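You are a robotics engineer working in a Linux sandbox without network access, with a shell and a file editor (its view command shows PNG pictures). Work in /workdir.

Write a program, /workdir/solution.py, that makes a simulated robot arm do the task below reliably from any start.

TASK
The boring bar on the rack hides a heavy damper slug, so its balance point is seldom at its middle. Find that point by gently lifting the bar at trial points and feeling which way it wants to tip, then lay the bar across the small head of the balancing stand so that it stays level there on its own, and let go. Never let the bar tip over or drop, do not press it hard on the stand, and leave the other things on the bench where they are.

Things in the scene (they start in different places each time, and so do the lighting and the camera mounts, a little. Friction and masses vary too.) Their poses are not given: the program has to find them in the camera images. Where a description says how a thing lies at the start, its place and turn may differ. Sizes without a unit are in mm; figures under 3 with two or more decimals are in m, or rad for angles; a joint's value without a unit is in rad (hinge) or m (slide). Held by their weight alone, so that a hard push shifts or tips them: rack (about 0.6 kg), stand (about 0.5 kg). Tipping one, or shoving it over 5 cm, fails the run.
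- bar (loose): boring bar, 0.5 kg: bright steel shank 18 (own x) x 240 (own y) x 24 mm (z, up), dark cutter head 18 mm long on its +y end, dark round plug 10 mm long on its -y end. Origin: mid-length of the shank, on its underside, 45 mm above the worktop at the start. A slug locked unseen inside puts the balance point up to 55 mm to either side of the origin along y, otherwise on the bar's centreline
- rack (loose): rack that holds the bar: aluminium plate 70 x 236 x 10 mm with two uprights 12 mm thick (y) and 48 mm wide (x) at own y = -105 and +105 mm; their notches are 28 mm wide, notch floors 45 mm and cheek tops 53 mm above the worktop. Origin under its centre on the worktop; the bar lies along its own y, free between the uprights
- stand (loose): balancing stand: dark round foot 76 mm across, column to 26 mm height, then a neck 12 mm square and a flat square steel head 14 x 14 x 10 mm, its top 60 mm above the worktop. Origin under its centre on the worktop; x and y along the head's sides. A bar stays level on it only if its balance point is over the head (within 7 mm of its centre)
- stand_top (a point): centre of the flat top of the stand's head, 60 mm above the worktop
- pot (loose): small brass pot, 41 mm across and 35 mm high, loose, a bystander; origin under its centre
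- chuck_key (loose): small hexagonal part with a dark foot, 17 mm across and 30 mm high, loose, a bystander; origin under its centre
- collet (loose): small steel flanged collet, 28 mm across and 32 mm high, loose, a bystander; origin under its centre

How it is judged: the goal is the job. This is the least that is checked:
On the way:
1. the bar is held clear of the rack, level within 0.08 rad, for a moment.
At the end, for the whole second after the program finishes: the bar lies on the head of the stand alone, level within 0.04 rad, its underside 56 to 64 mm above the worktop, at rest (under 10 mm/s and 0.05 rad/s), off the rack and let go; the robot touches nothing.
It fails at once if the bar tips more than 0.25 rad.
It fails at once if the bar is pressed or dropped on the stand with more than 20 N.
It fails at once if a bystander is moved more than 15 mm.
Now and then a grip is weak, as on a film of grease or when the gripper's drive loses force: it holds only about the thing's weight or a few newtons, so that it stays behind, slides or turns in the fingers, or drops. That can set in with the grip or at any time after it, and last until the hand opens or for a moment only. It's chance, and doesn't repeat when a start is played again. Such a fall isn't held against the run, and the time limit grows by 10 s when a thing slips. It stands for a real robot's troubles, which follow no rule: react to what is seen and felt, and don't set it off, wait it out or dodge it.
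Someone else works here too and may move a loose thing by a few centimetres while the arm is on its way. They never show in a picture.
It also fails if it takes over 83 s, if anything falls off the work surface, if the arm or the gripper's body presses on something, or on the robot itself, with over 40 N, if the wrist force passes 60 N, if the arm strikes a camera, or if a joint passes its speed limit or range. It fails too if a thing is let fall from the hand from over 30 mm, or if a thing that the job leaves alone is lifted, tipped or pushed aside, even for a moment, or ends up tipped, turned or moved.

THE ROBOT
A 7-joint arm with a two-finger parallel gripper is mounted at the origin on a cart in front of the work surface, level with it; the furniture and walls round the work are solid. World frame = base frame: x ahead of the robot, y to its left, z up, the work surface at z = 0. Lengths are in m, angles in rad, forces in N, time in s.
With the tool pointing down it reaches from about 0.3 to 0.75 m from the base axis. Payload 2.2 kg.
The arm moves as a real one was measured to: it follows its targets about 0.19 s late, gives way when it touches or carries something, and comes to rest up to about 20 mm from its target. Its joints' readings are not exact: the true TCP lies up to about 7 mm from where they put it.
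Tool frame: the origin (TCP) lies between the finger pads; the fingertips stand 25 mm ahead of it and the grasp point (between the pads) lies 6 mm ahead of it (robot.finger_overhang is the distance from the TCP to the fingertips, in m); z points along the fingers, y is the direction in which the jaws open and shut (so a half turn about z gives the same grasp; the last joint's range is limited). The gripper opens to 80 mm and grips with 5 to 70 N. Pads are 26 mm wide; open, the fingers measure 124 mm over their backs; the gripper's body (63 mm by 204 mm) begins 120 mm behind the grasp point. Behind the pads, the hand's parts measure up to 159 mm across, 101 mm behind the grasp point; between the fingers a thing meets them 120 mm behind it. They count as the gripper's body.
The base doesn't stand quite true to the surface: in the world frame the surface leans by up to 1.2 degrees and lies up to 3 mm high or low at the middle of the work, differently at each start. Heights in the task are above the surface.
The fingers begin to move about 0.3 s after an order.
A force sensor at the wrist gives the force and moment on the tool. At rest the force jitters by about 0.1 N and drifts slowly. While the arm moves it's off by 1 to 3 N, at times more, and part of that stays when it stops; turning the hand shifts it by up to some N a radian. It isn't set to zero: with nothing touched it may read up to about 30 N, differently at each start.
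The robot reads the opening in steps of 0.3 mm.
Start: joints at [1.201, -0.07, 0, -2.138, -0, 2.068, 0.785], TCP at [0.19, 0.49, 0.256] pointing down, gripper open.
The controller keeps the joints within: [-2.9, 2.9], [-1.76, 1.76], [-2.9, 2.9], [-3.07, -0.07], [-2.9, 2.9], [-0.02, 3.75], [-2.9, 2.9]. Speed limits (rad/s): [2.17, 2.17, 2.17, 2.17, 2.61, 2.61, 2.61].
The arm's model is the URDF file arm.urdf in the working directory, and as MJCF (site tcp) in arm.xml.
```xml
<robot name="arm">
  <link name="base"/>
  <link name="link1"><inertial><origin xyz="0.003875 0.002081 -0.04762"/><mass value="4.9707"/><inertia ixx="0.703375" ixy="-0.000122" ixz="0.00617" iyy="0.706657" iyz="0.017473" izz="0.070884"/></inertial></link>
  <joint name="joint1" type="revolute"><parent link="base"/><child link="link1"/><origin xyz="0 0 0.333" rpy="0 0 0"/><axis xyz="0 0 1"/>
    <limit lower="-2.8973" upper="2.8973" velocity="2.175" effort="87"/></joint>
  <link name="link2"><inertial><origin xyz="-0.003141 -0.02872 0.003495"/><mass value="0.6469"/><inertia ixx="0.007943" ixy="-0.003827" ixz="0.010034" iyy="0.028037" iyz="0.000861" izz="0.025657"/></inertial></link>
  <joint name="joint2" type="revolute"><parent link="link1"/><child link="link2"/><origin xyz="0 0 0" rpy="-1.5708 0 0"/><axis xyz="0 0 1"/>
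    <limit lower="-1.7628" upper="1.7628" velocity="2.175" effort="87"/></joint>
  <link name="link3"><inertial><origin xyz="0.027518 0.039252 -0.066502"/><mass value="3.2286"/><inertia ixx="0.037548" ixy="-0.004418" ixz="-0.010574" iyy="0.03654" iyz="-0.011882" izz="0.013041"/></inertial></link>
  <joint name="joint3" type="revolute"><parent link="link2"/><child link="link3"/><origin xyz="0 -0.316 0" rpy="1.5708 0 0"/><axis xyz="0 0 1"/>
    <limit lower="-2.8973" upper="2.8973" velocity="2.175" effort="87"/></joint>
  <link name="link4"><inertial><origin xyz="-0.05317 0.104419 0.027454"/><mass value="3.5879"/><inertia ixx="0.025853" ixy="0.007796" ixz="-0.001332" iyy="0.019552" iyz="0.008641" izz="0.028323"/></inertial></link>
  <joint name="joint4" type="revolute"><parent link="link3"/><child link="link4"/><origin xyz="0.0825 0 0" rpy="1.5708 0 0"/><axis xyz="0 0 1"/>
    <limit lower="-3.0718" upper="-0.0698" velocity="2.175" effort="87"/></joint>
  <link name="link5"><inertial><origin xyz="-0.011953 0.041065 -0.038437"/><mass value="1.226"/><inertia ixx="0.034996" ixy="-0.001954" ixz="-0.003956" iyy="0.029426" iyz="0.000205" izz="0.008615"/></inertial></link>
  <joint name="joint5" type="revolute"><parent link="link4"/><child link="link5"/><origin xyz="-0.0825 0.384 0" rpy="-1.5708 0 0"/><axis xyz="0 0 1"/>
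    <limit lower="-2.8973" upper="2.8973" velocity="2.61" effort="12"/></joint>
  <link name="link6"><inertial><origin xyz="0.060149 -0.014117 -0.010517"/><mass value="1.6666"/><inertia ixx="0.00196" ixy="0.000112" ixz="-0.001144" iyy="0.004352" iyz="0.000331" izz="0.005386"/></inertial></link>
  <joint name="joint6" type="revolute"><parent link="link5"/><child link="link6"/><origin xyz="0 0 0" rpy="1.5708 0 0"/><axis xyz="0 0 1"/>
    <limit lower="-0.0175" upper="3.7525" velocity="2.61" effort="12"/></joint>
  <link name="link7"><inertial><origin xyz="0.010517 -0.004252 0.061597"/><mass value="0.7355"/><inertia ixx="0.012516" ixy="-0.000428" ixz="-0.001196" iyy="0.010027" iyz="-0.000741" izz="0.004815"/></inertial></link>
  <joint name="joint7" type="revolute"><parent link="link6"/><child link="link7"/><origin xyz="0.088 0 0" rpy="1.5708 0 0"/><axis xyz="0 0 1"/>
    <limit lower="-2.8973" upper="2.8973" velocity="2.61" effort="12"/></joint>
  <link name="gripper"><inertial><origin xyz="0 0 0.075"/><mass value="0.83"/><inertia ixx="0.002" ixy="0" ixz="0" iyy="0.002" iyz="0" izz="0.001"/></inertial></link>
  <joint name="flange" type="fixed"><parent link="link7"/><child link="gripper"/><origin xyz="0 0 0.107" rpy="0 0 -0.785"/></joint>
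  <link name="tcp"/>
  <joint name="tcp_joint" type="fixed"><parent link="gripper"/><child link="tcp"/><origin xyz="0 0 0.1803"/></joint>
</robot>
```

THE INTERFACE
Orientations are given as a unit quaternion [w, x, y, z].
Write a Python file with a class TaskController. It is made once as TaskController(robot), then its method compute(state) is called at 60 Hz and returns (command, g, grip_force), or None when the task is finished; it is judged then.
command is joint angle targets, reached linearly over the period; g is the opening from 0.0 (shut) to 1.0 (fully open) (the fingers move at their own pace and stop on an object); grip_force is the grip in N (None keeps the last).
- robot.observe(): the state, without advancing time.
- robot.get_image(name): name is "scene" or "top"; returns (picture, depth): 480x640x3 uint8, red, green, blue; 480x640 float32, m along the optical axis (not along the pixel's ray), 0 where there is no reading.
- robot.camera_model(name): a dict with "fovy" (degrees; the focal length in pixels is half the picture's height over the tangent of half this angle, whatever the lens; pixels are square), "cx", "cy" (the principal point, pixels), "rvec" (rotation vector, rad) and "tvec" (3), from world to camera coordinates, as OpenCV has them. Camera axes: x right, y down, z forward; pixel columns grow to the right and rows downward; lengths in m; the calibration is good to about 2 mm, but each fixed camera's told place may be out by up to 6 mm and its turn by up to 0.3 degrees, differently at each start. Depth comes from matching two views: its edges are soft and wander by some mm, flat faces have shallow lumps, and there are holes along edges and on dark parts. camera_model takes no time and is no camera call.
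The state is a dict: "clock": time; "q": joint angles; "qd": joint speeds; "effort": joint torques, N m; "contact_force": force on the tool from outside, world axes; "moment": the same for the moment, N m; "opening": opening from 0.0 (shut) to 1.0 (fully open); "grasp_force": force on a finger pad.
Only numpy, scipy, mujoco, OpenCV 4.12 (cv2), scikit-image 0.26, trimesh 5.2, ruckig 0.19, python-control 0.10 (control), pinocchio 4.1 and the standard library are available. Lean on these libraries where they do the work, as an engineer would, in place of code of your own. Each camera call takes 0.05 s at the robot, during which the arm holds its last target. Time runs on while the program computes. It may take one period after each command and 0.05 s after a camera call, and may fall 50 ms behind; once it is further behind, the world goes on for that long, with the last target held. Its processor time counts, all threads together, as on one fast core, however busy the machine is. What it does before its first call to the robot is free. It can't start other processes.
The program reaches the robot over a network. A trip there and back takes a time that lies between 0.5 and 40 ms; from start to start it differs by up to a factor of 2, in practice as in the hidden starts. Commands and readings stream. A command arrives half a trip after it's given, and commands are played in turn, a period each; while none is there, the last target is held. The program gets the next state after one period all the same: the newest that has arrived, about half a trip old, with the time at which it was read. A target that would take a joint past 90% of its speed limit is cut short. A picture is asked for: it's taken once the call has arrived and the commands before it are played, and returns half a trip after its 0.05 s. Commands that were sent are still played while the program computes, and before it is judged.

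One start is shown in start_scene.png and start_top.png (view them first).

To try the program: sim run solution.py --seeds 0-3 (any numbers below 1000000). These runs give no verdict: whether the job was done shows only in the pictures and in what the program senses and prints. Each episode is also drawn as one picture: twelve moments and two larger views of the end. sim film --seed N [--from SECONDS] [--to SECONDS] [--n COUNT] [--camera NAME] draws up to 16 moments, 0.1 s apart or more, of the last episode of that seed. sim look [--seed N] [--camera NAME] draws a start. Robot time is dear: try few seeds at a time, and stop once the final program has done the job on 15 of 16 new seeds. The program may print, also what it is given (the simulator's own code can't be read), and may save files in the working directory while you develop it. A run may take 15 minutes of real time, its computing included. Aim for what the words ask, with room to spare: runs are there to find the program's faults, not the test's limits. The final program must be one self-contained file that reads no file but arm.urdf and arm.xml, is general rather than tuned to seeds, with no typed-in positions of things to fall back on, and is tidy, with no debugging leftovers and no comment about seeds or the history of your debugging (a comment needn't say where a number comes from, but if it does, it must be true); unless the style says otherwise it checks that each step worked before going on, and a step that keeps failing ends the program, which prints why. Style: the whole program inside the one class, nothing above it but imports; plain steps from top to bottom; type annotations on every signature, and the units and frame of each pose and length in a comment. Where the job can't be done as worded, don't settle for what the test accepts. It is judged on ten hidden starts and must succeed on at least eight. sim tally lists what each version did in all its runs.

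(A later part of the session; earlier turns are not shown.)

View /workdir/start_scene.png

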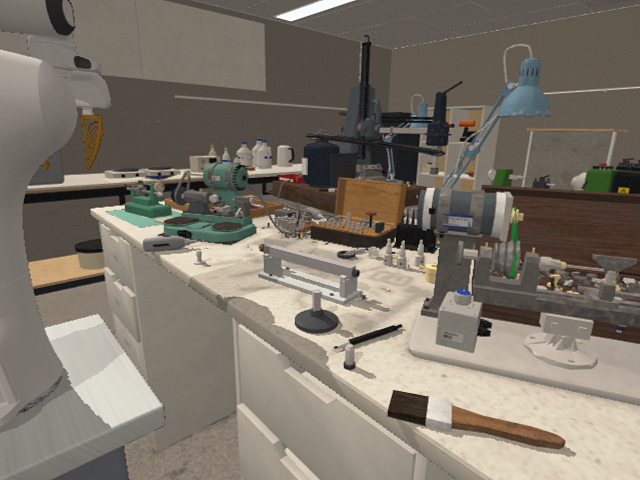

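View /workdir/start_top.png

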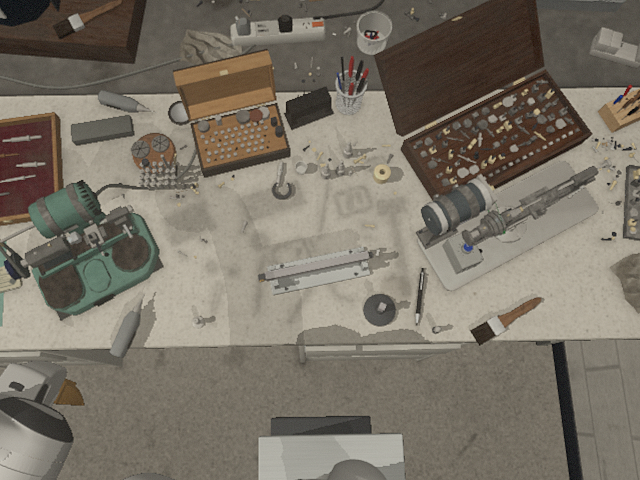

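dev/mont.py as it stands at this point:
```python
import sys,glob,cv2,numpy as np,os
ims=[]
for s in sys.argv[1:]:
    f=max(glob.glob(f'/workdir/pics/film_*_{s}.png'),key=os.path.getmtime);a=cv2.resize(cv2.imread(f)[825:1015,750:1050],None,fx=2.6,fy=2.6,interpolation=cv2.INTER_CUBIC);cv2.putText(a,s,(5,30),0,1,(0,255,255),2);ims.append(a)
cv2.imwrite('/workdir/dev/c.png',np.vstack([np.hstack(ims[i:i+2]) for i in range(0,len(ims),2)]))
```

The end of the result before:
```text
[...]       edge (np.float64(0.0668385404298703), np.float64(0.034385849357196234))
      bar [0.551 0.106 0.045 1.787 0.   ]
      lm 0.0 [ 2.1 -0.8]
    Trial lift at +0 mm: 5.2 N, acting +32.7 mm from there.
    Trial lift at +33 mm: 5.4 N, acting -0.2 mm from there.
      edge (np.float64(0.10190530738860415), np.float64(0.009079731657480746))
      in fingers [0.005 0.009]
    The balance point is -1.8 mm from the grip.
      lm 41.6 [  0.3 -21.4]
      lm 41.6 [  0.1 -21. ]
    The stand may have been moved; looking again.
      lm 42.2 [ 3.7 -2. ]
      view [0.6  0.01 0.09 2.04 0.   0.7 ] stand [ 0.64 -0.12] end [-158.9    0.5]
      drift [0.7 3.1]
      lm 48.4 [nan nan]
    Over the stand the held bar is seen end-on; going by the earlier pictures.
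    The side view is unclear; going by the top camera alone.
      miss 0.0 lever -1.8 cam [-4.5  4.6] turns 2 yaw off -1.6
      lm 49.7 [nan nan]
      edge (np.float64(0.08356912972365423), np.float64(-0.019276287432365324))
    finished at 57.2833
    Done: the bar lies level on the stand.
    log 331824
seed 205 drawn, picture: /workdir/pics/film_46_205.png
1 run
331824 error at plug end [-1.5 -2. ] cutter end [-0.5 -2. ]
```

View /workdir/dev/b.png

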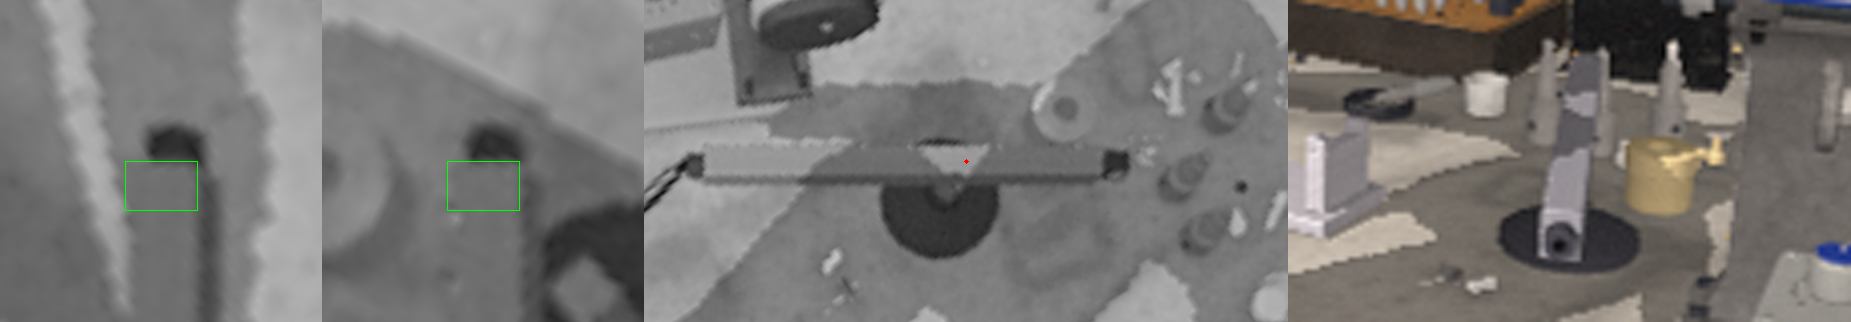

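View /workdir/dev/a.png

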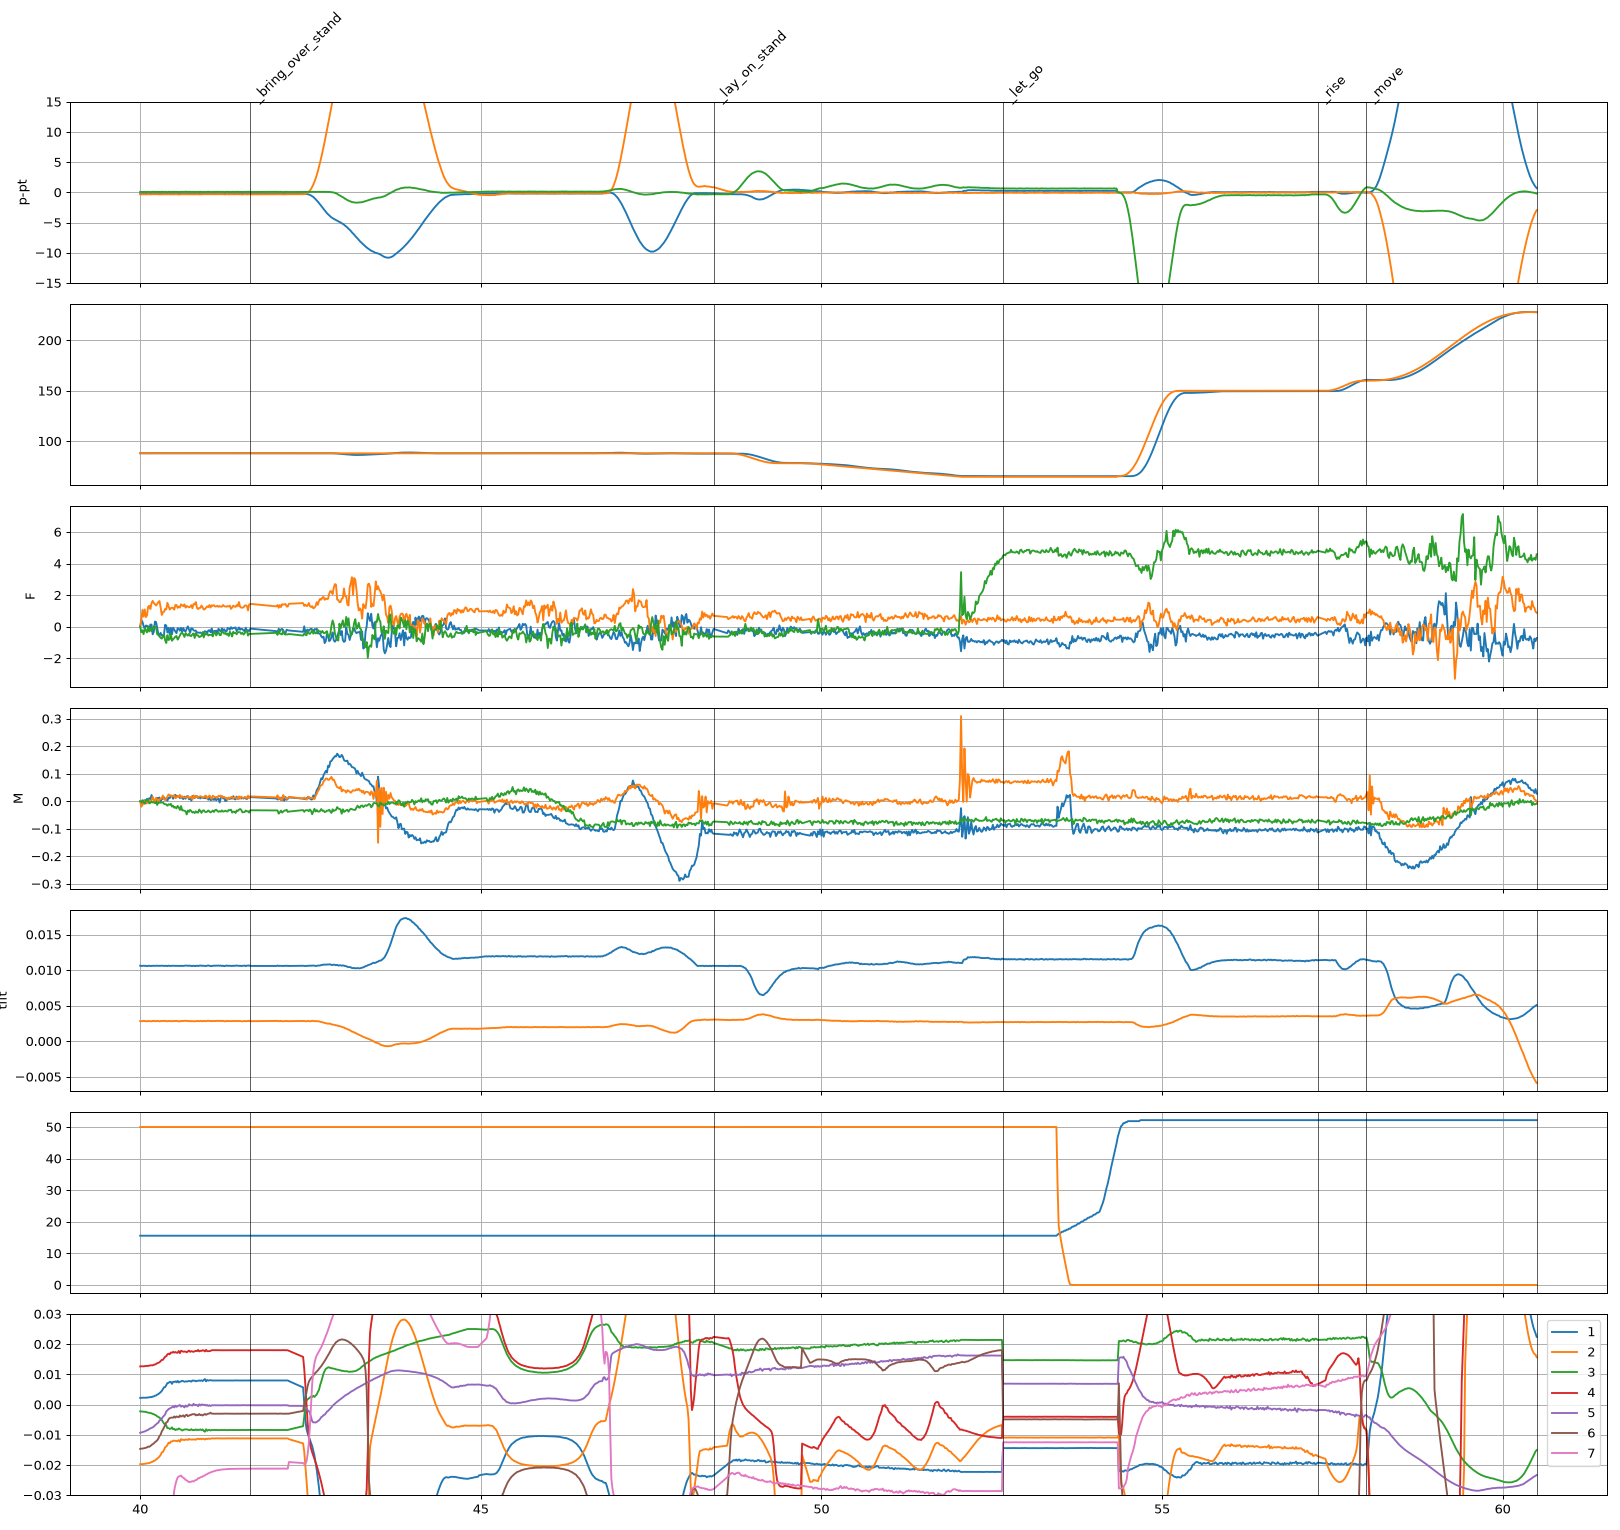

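```bash
cd /workdir; awk 'length>112' solution.py; md5sum solution.py; sim run solution.py --seeds 300-303 | grep -v drawn; python dev/mont.py 300 301 302 303
```

View /workdir/dev/c.png

```text
0b79f4c08a031b50c63a10684127c931  solution.py
seed 300: ran (57.21 s, 0.16 s of it while the program computed)
  peaks (forces smoothed over 0.04 s; joint_speed as a share of its limit): {'wrist_N': 5.44, 'joint_speed': 0.79}; upsets: ['stand was moved 15 mm at 16.4 s']
  printed:
    Trial lift at +0 mm: 5.0 N, acting +47.7 mm from there.
    Trial lift at +48 mm: 4.7 N, acting +2.4 mm from there.
    The balance point is -0.2 mm from the grip.
    The stand may have been moved; looking again.
    The side view is unclear; going by the top camera alone.
    Done: the bar lies level on the stand.
seed 301: ran (61.32 s, 0.14 s of it while the program computed)
  peaks (forces smoothed over 0.04 s; joint_speed as a share of its limit): {'wrist_N': 5.66, 'joint_speed': 0.76}; upsets: ['stand was moved 23 mm at 42.7 s']
  printed:
    Trial lift at +0 mm: 4.8 N, acting +24.7 mm from there.
    Trial lift at +25 mm: 4.9 N, acting +0.4 mm from there.
    The balance point is -0.5 mm from the grip.
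    The stand may have been moved; looking again.
    Done: the bar lies level on the stand.
seed 302: ran (58.56 s, 0.16 s of it while the program computed)
  peaks (forces smoothed over 0.04 s; joint_speed as a share of its limit): {'wrist_N': 5.59, 'joint_speed': 0.74}; upsets: ['stand was moved 35 mm at 16.8 s']
  printed:
    Trial lift at +0 mm: 5.2 N, acting -38.6 mm from there.
    Trial lift at -39 mm: the grip gave way.
    Trial lift at -39 mm: 5.0 N, acting -1.4 mm from there.
    The balance point is -3.8 mm from the grip.
    The stand may have been moved; looking again.
    Done: the bar lies level on the stand.
seed 303: ran (51.11 s, 0.13 s of it while the program computed)
  peaks (forces smoothed over 0.04 s; joint_speed as a share of its limit): {'wrist_N': 5.67, 'joint_speed': 0.77}
  printed:
    Trial lift at +0 mm: 4.9 N, acting +10.3 mm from there.
    Trial lift at +10 mm: 5.0 N, acting -1.7 mm from there.
    The balance point is -3.7 mm from the grip.
    Done: the bar lies level on the stand.
4 run
```

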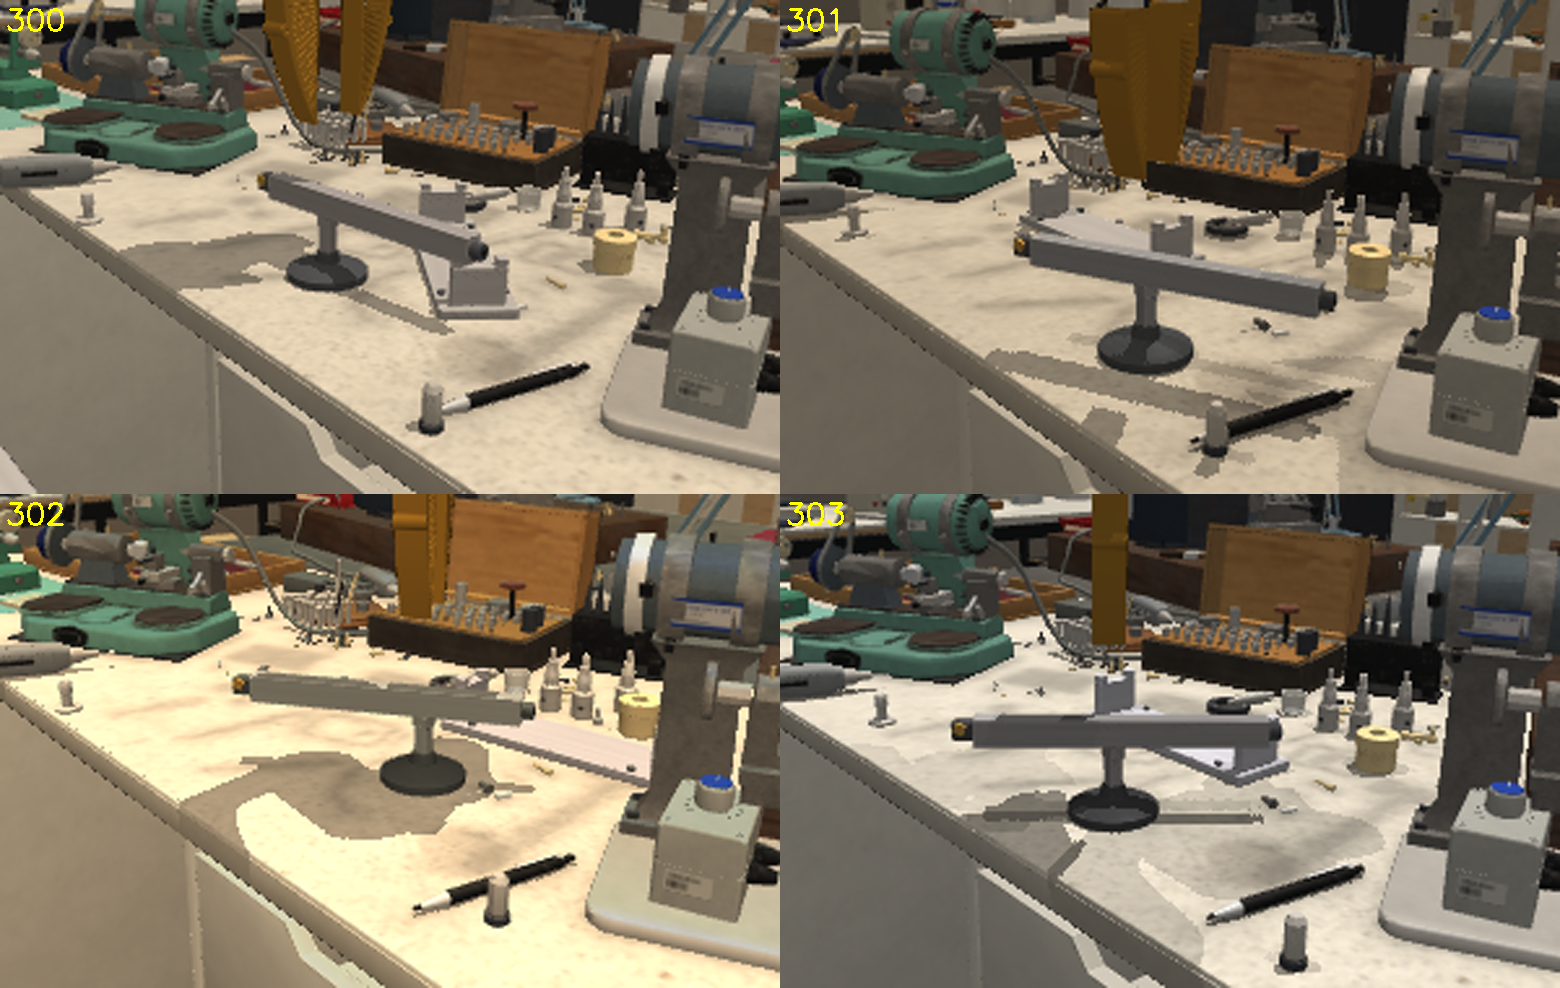

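```bash
cd /workdir; sim run solution.py --seeds 304-307 | grep -v drawn; python dev/mont.py 304 305 306 307; sim look --seed 302 --camera top
```

View /workdir/dev/c.png

```text
seed 304: ran (51.66 s, 0.2 s of it while the program computed)
  peaks (forces smoothed over 0.04 s; joint_speed as a share of its limit): {'wrist_N': 5.51, 'joint_speed': 0.73}
  printed:
    Trial lift at +0 mm: 5.0 N, acting -49.6 mm from there.
    Trial lift at -50 mm: 4.6 N, acting -2.7 mm from there.
    The balance point is -6.3 mm from the grip.
    Done: the bar lies level on the stand.
seed 305: ran (50.36 s, 0.17 s of it while the program computed)
  peaks (forces smoothed over 0.04 s; joint_speed as a share of its limit): {'wrist_N': 5.33, 'joint_speed': 0.78}; upsets: ['stand was moved 32 mm at 16.5 s']
  printed:
    Trial lift at +0 mm: 4.4 N, acting -69.3 mm from there.
    Trial lift at -69 mm: 4.6 N, acting +4.5 mm from there.
    The balance point is +2.6 mm from the grip.
    The stand may have been moved; looking again.
    The side view is unclear; going by the top camera alone.
    Done: the bar lies level on the stand.
seed 306: ran (50.78 s, 0.15 s of it while the program computed)
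  peaks (forces smoothed over 0.04 s; joint_speed as a share of its limit): {'wrist_N': 5.54, 'joint_speed': 0.72}; upsets: ['stand was moved 31 mm at 2.1 s']
  printed:
    Trial lift at +0 mm: 5.0 N, acting -39.1 mm from there.
    Trial lift at -39 mm: 5.3 N, acting -1.0 mm from there.
    The balance point is -3.9 mm from the grip.
    The stand may have been moved; looking again.
    Done: the bar lies level on the stand.
seed 307: ran (49.8 s, 0.17 s of it while the program computed)
  peaks (forces smoothed over 0.04 s; joint_speed as a share of its limit): {'wrist_N': 5.71, 'joint_speed': 0.76}
  printed:
    Trial lift at +0 mm: 5.2 N, acting -44.3 mm from there.
    Trial lift at -44 mm: 4.9 N, acting -4.0 mm from there.
    The balance point is -8.0 mm from the grip.
    The side view is unclear; going by the top camera alone.
    Done: the bar lies level on the stand.
4 run
picture: /workdir/pics/look_1.png
```

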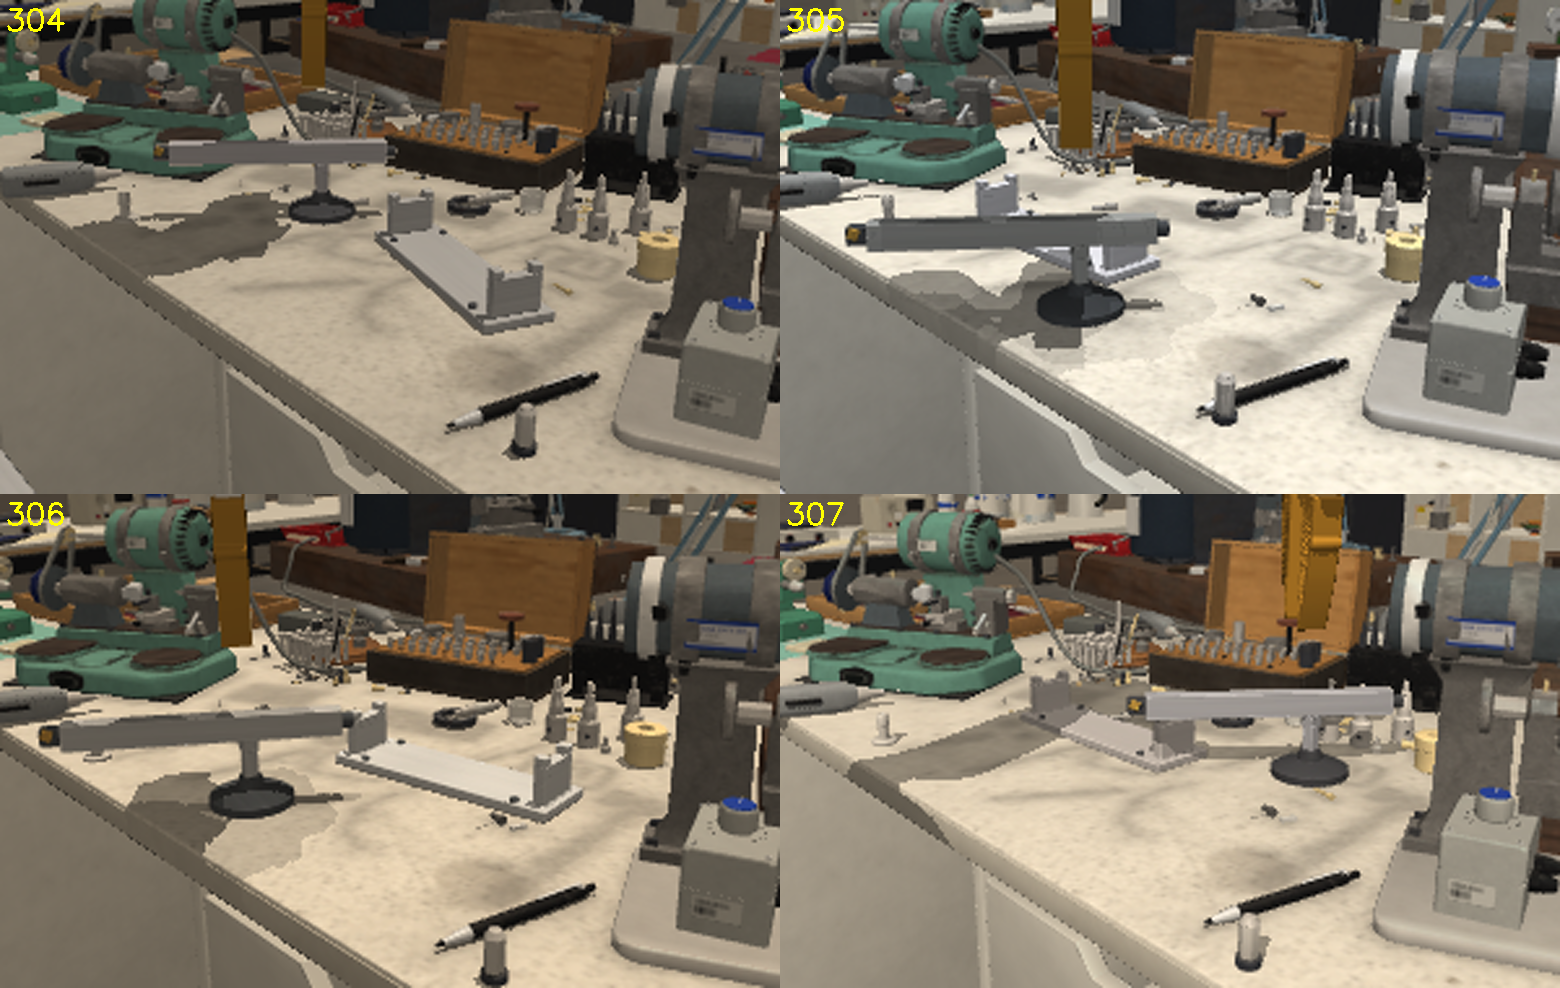

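View /workdir/pics/look_1.png

```bash
cd /workdir; sim run solution.py --seeds 308-311 | grep -v drawn; python dev/mont.py 308 309 310 311
```

View /workdir/dev/c.png

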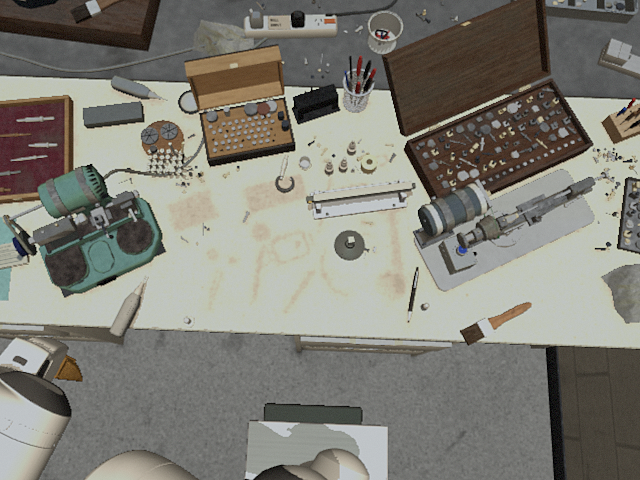

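```text
seed 308: ran (50.39 s, 0.14 s of it while the program computed)
  peaks (forces smoothed over 0.04 s; joint_speed as a share of its limit): {'wrist_N': 5.46, 'joint_speed': 0.78}; upsets: ['stand was moved 21 mm at 17.1 s']
  printed:
    Trial lift at +0 mm: 4.9 N, acting -5.2 mm from there.
    The balance point is -8.7 mm from the grip.
    The stand may have been moved; looking again.
    Done: the bar lies level on the stand.
seed 309: ran (56.49 s, 0.15 s of it while the program computed)
  peaks (forces smoothed over 0.04 s; joint_speed as a share of its limit): {'wrist_N': 5.33, 'joint_speed': 0.77}
  printed:
    Trial lift at +0 mm: 4.1 N, acting +9.1 mm from there.
    Trial lift at +9 mm: 4.5 N, acting +12.5 mm from there.
    Trial lift at +22 mm: 4.9 N, acting -0.5 mm from there.
    The balance point is -2.1 mm from the grip.
    Done: the bar lies level on the stand.
seed 310: ran (50.61 s, 0.13 s of it while the program computed)
  peaks (forces smoothed over 0.04 s; joint_speed as a share of its limit): {'wrist_N': 5.54, 'joint_speed': 0.77}
  printed:
    Trial lift at +0 mm: 5.2 N, acting -16.4 mm from there.
    Trial lift at -16 mm: 4.8 N, acting -4.1 mm from there.
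    The balance point is -4.1 mm from the grip.
    The side view is unclear; going by the top camera alone.
    Done: the bar lies level on the stand.
seed 311: ran (56.69 s, 0.14 s of it while the program computed)
  peaks (forces smoothed over 0.04 s; joint_speed as a share of its limit): {'wrist_N': 5.42, 'joint_speed': 0.75}
  printed:
    Trial lift at +0 mm: 5.1 N, acting -50.3 mm from there.
    Trial lift at -50 mm: 4.5 N, acting +3.5 mm from there.
    The balance point is -3.6 mm from the grip.
    The side view is unclear; going by the top camera alone.
    Done: the bar lies level on the stand.
4 run
```

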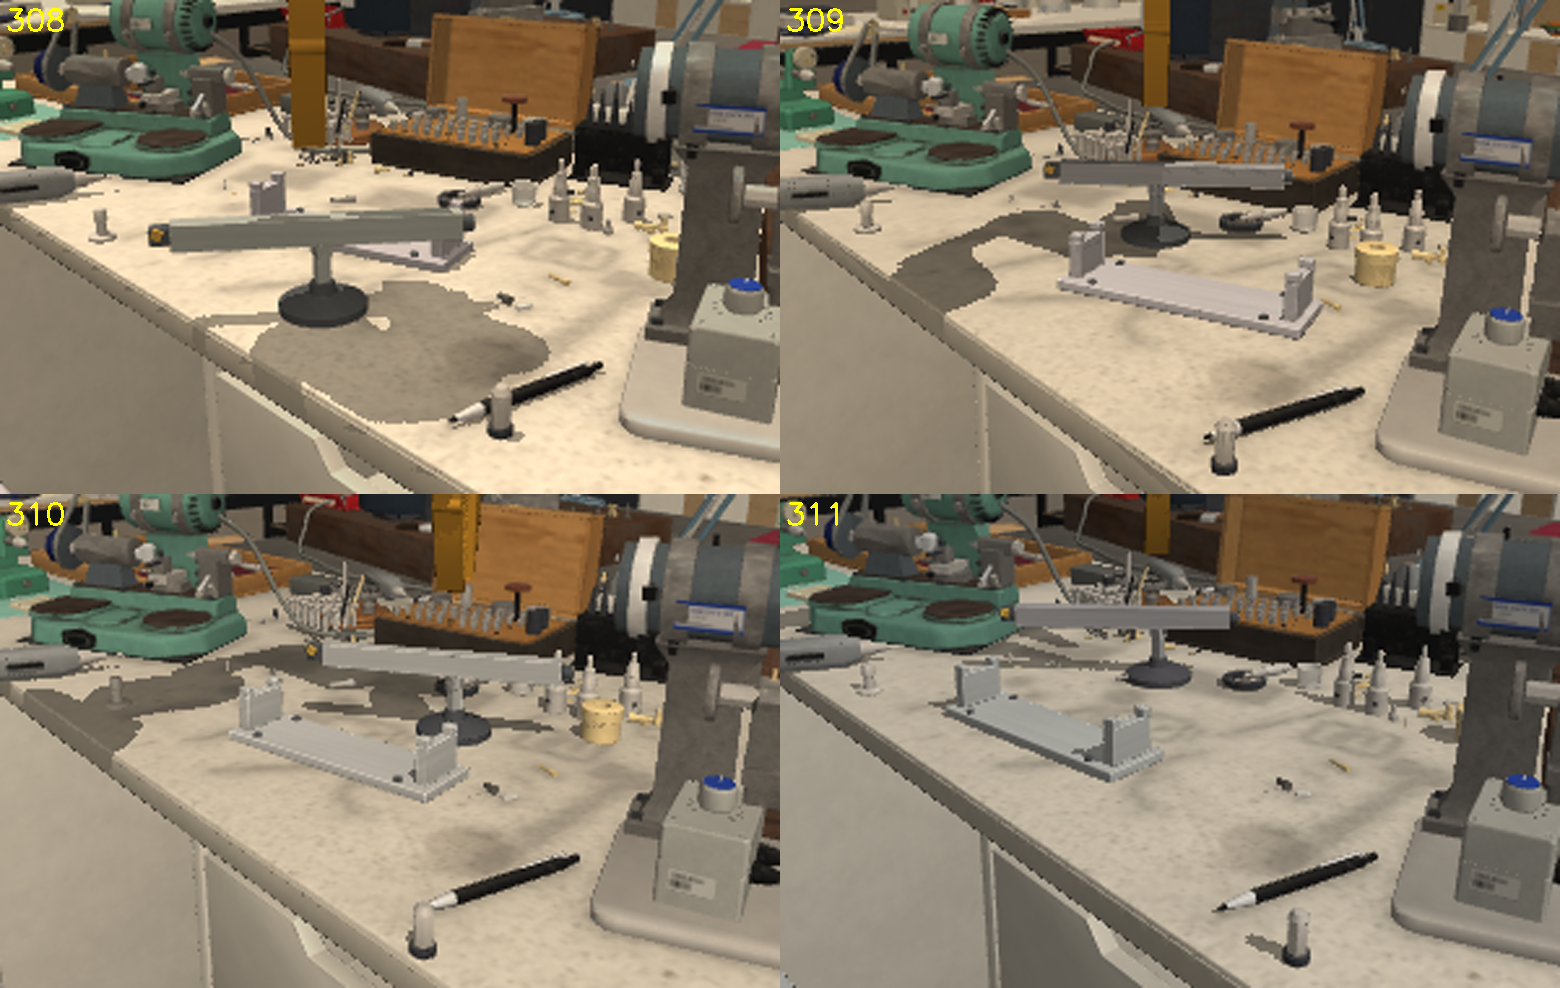

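```bash
cd /workdir; sim run solution.py --seeds 312-315 | grep -v drawn; python dev/mont.py 312 313 314 315; sim tally | tail -3; md5sum solution.py
```

View /workdir/dev/c.png

```text
seed 312: ran (52.53 s, 0.15 s of it while the program computed)
  peaks (forces smoothed over 0.04 s; joint_speed as a share of its limit): {'wrist_N': 5.65, 'joint_speed': 0.8}; upsets: ['stand was moved 31 mm at 16.7 s']
  printed:
    Trial lift at +0 mm: 4.8 N, acting -9.6 mm from there.
    Trial lift at -10 mm: 5.1 N, acting -0.0 mm from there.
    The balance point is -1.2 mm from the grip.
    The stand may have been moved; looking again.
    Done: the bar lies level on the stand.
seed 313: stopped at 65.03 s: the force at the wrist passed 60 N (65.03 s, 0.41 s of it while the program computed)
  peaks (forces smoothed over 0.04 s; joint_speed as a share of its limit): {'wrist_N': 60.3, 'joint_speed': 0.78}; upsets: ['stand was moved 16 mm at 17.5 s']
  printed:
    Trial lift at +0 mm: 5.1 N, acting +45.5 mm from there.
    Trial lift at +45 mm: 5.3 N, acting -1.7 mm from there.
    The balance point is -3.9 mm from the grip.
    Setback at 55.8 s: the bar is not seen lying level on the stand.
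seed 314: ran (57.78 s, 0.15 s of it while the program computed)
  peaks (forces smoothed over 0.04 s; joint_speed as a share of its limit): {'wrist_N': 5.53, 'joint_speed': 0.79}; upsets: ['stand was moved 18 mm at 17.2 s']
  printed:
    Trial lift at +0 mm: 5.2 N, acting +33.4 mm from there.
    Trial lift at +33 mm: 4.9 N, acting -0.1 mm from there.
    The balance point is -3.1 mm from the grip.
    The stand may have been moved; looking again.
    Done: the bar lies level on the stand.
seed 315: ran (50.38 s, 0.16 s of it while the program computed)
  peaks (forces smoothed over 0.04 s; joint_speed as a share of its limit): {'wrist_N': 5.75, 'joint_speed': 0.78}
  printed:
    Trial lift at +0 mm: 5.0 N, acting -23.8 mm from there.
    Trial lift at -24 mm: 5.0 N, acting +0.3 mm from there.
    The balance point is -2.7 mm from the grip.
    The side view is unclear; going by the top camera alone.
    Done: the bar lies level on the stand.
4 run
version 18, dev/run.py: 1 runs, on seeds 205; peak wrist force 20 N, highest fall 0 mm, largest shift of a thing to be left alone 0 mm
version 19, dev/run.py: 1 runs, on seeds 205; peak wrist force 6 N, highest fall 0 mm, largest shift of a thing to be left alone 0 mm
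version 20, solution.py as it stands: 16 runs, on seeds 300-315; peak wrist force 60 N, highest fall 8 mm, largest shift of a thing to be left alone 0 mm
0b79f4c08a031b50c63a10684127c931  solution.py
```

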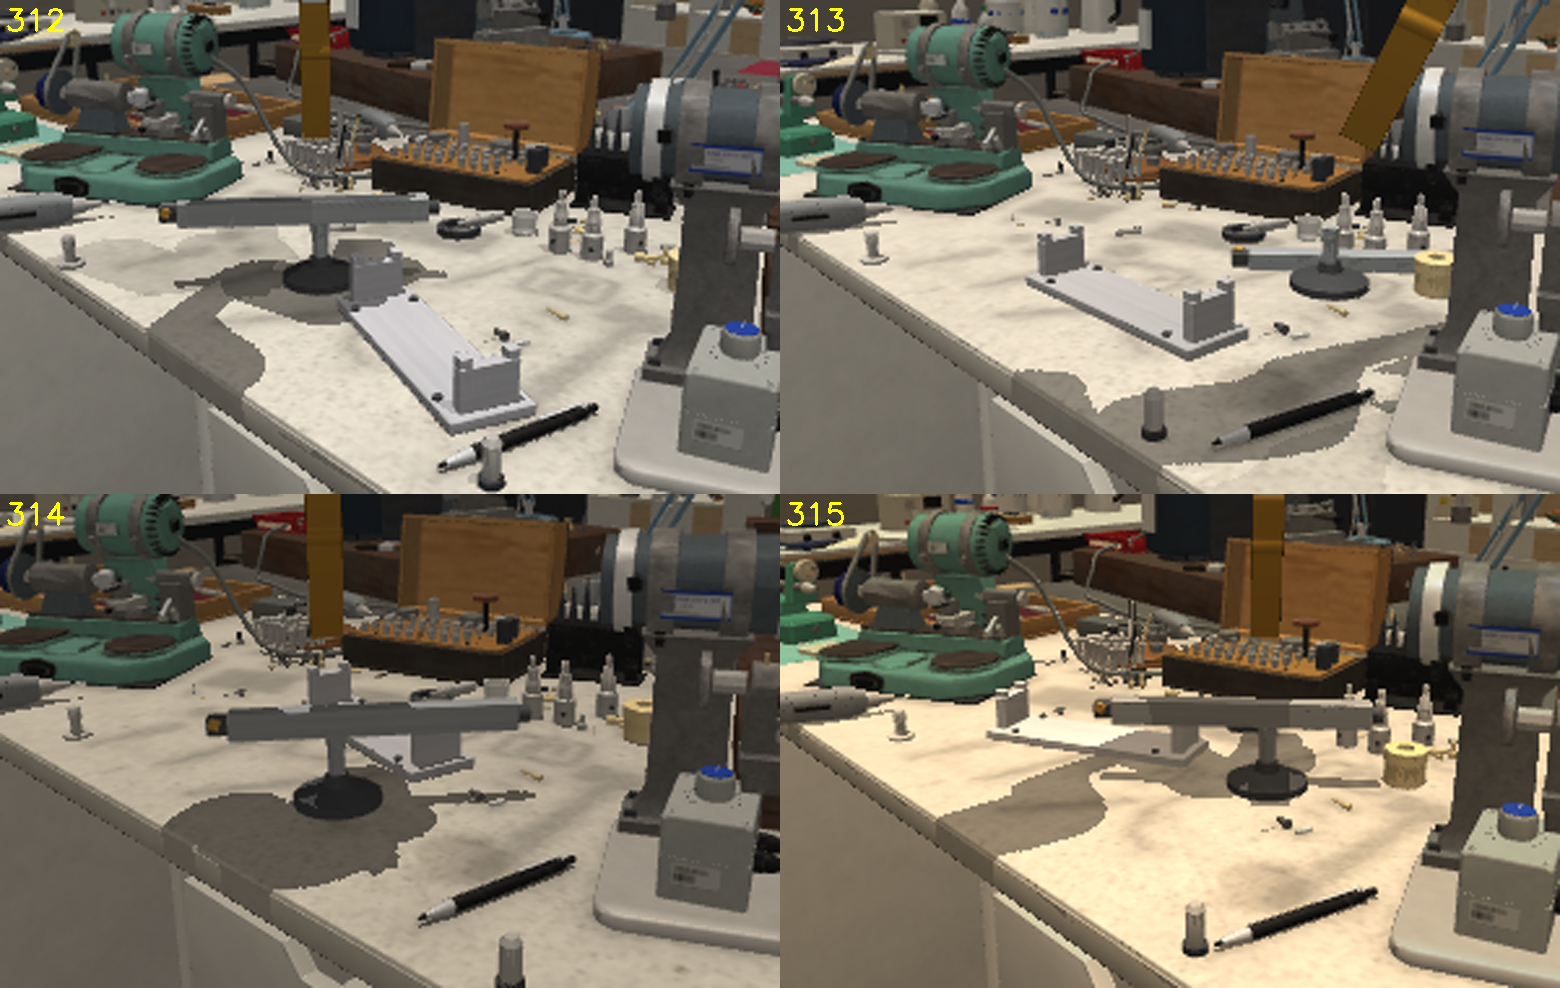

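```bash
cd /workdir; sim film --seed 313 --from 50 --to 65 --n 16; ls -t pics | head -2; cp pics/$(ls -t pics | head -1) dev/f1.png; sim film --seed 313 --from 58 --to 65 --n 4 --camera top; cp pics/$(ls -t pics | head -1) dev/f2.png
```

View /workdir/dev/f1.png

View /workdir/dev/f2.png

```text
picture: /workdir/pics/part_3_313.png
part_3_313.png
film_62_315.png
picture: /workdir/pics/part_4_313.png
```

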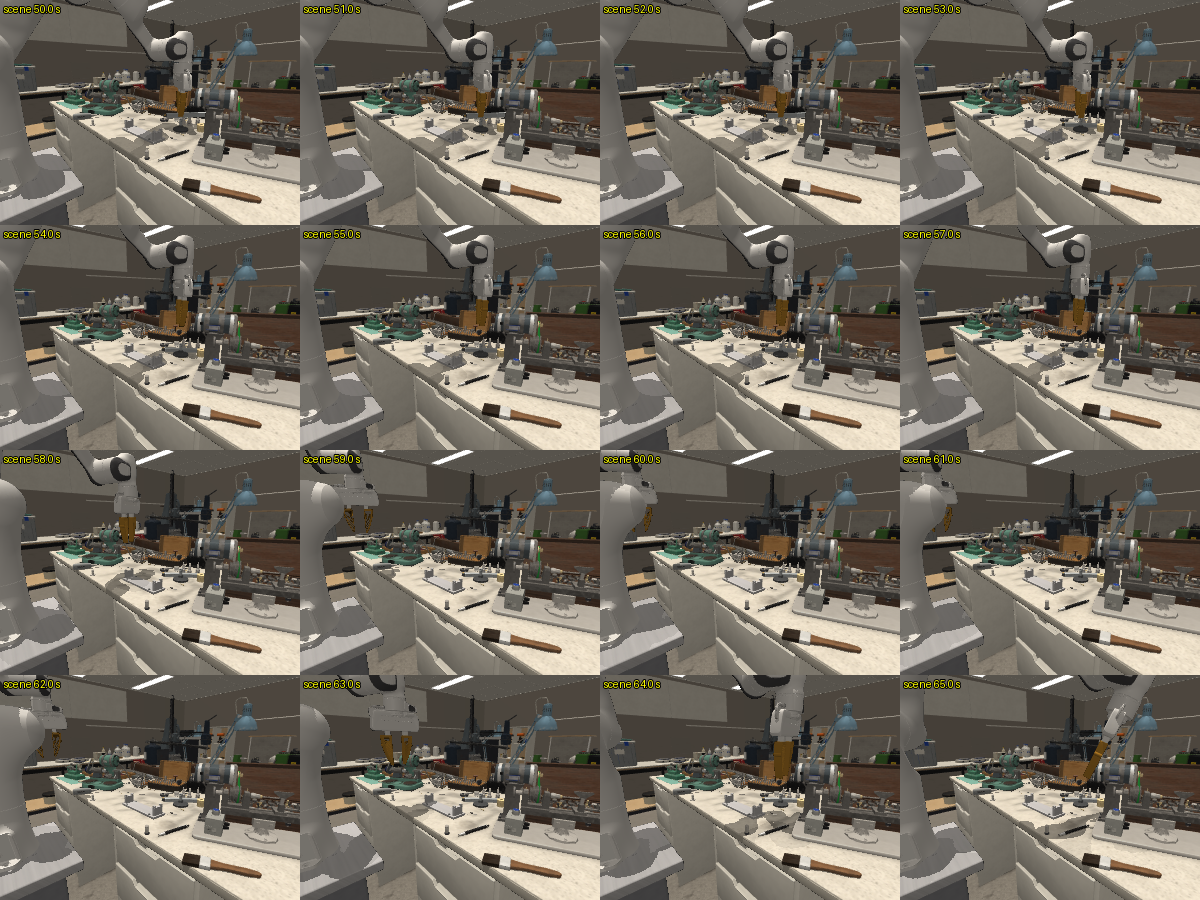

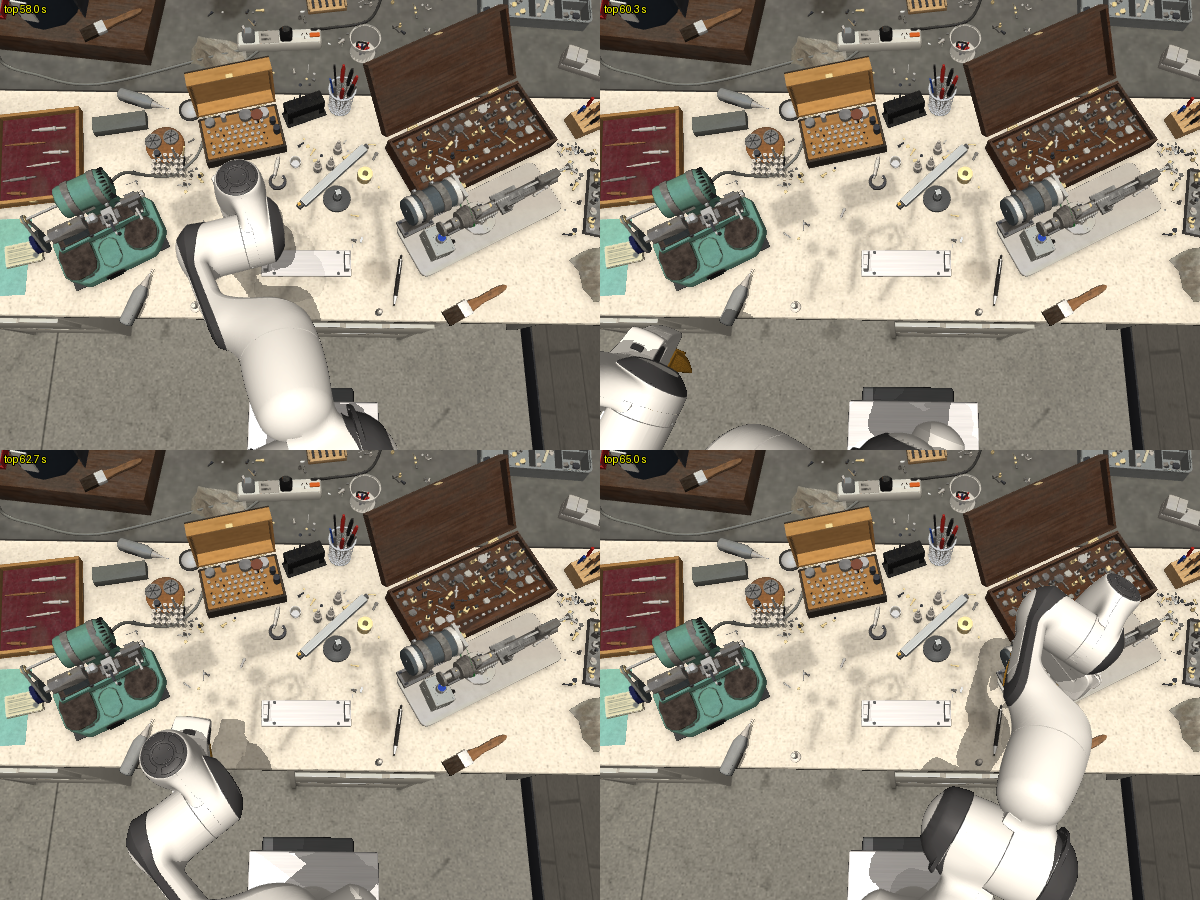

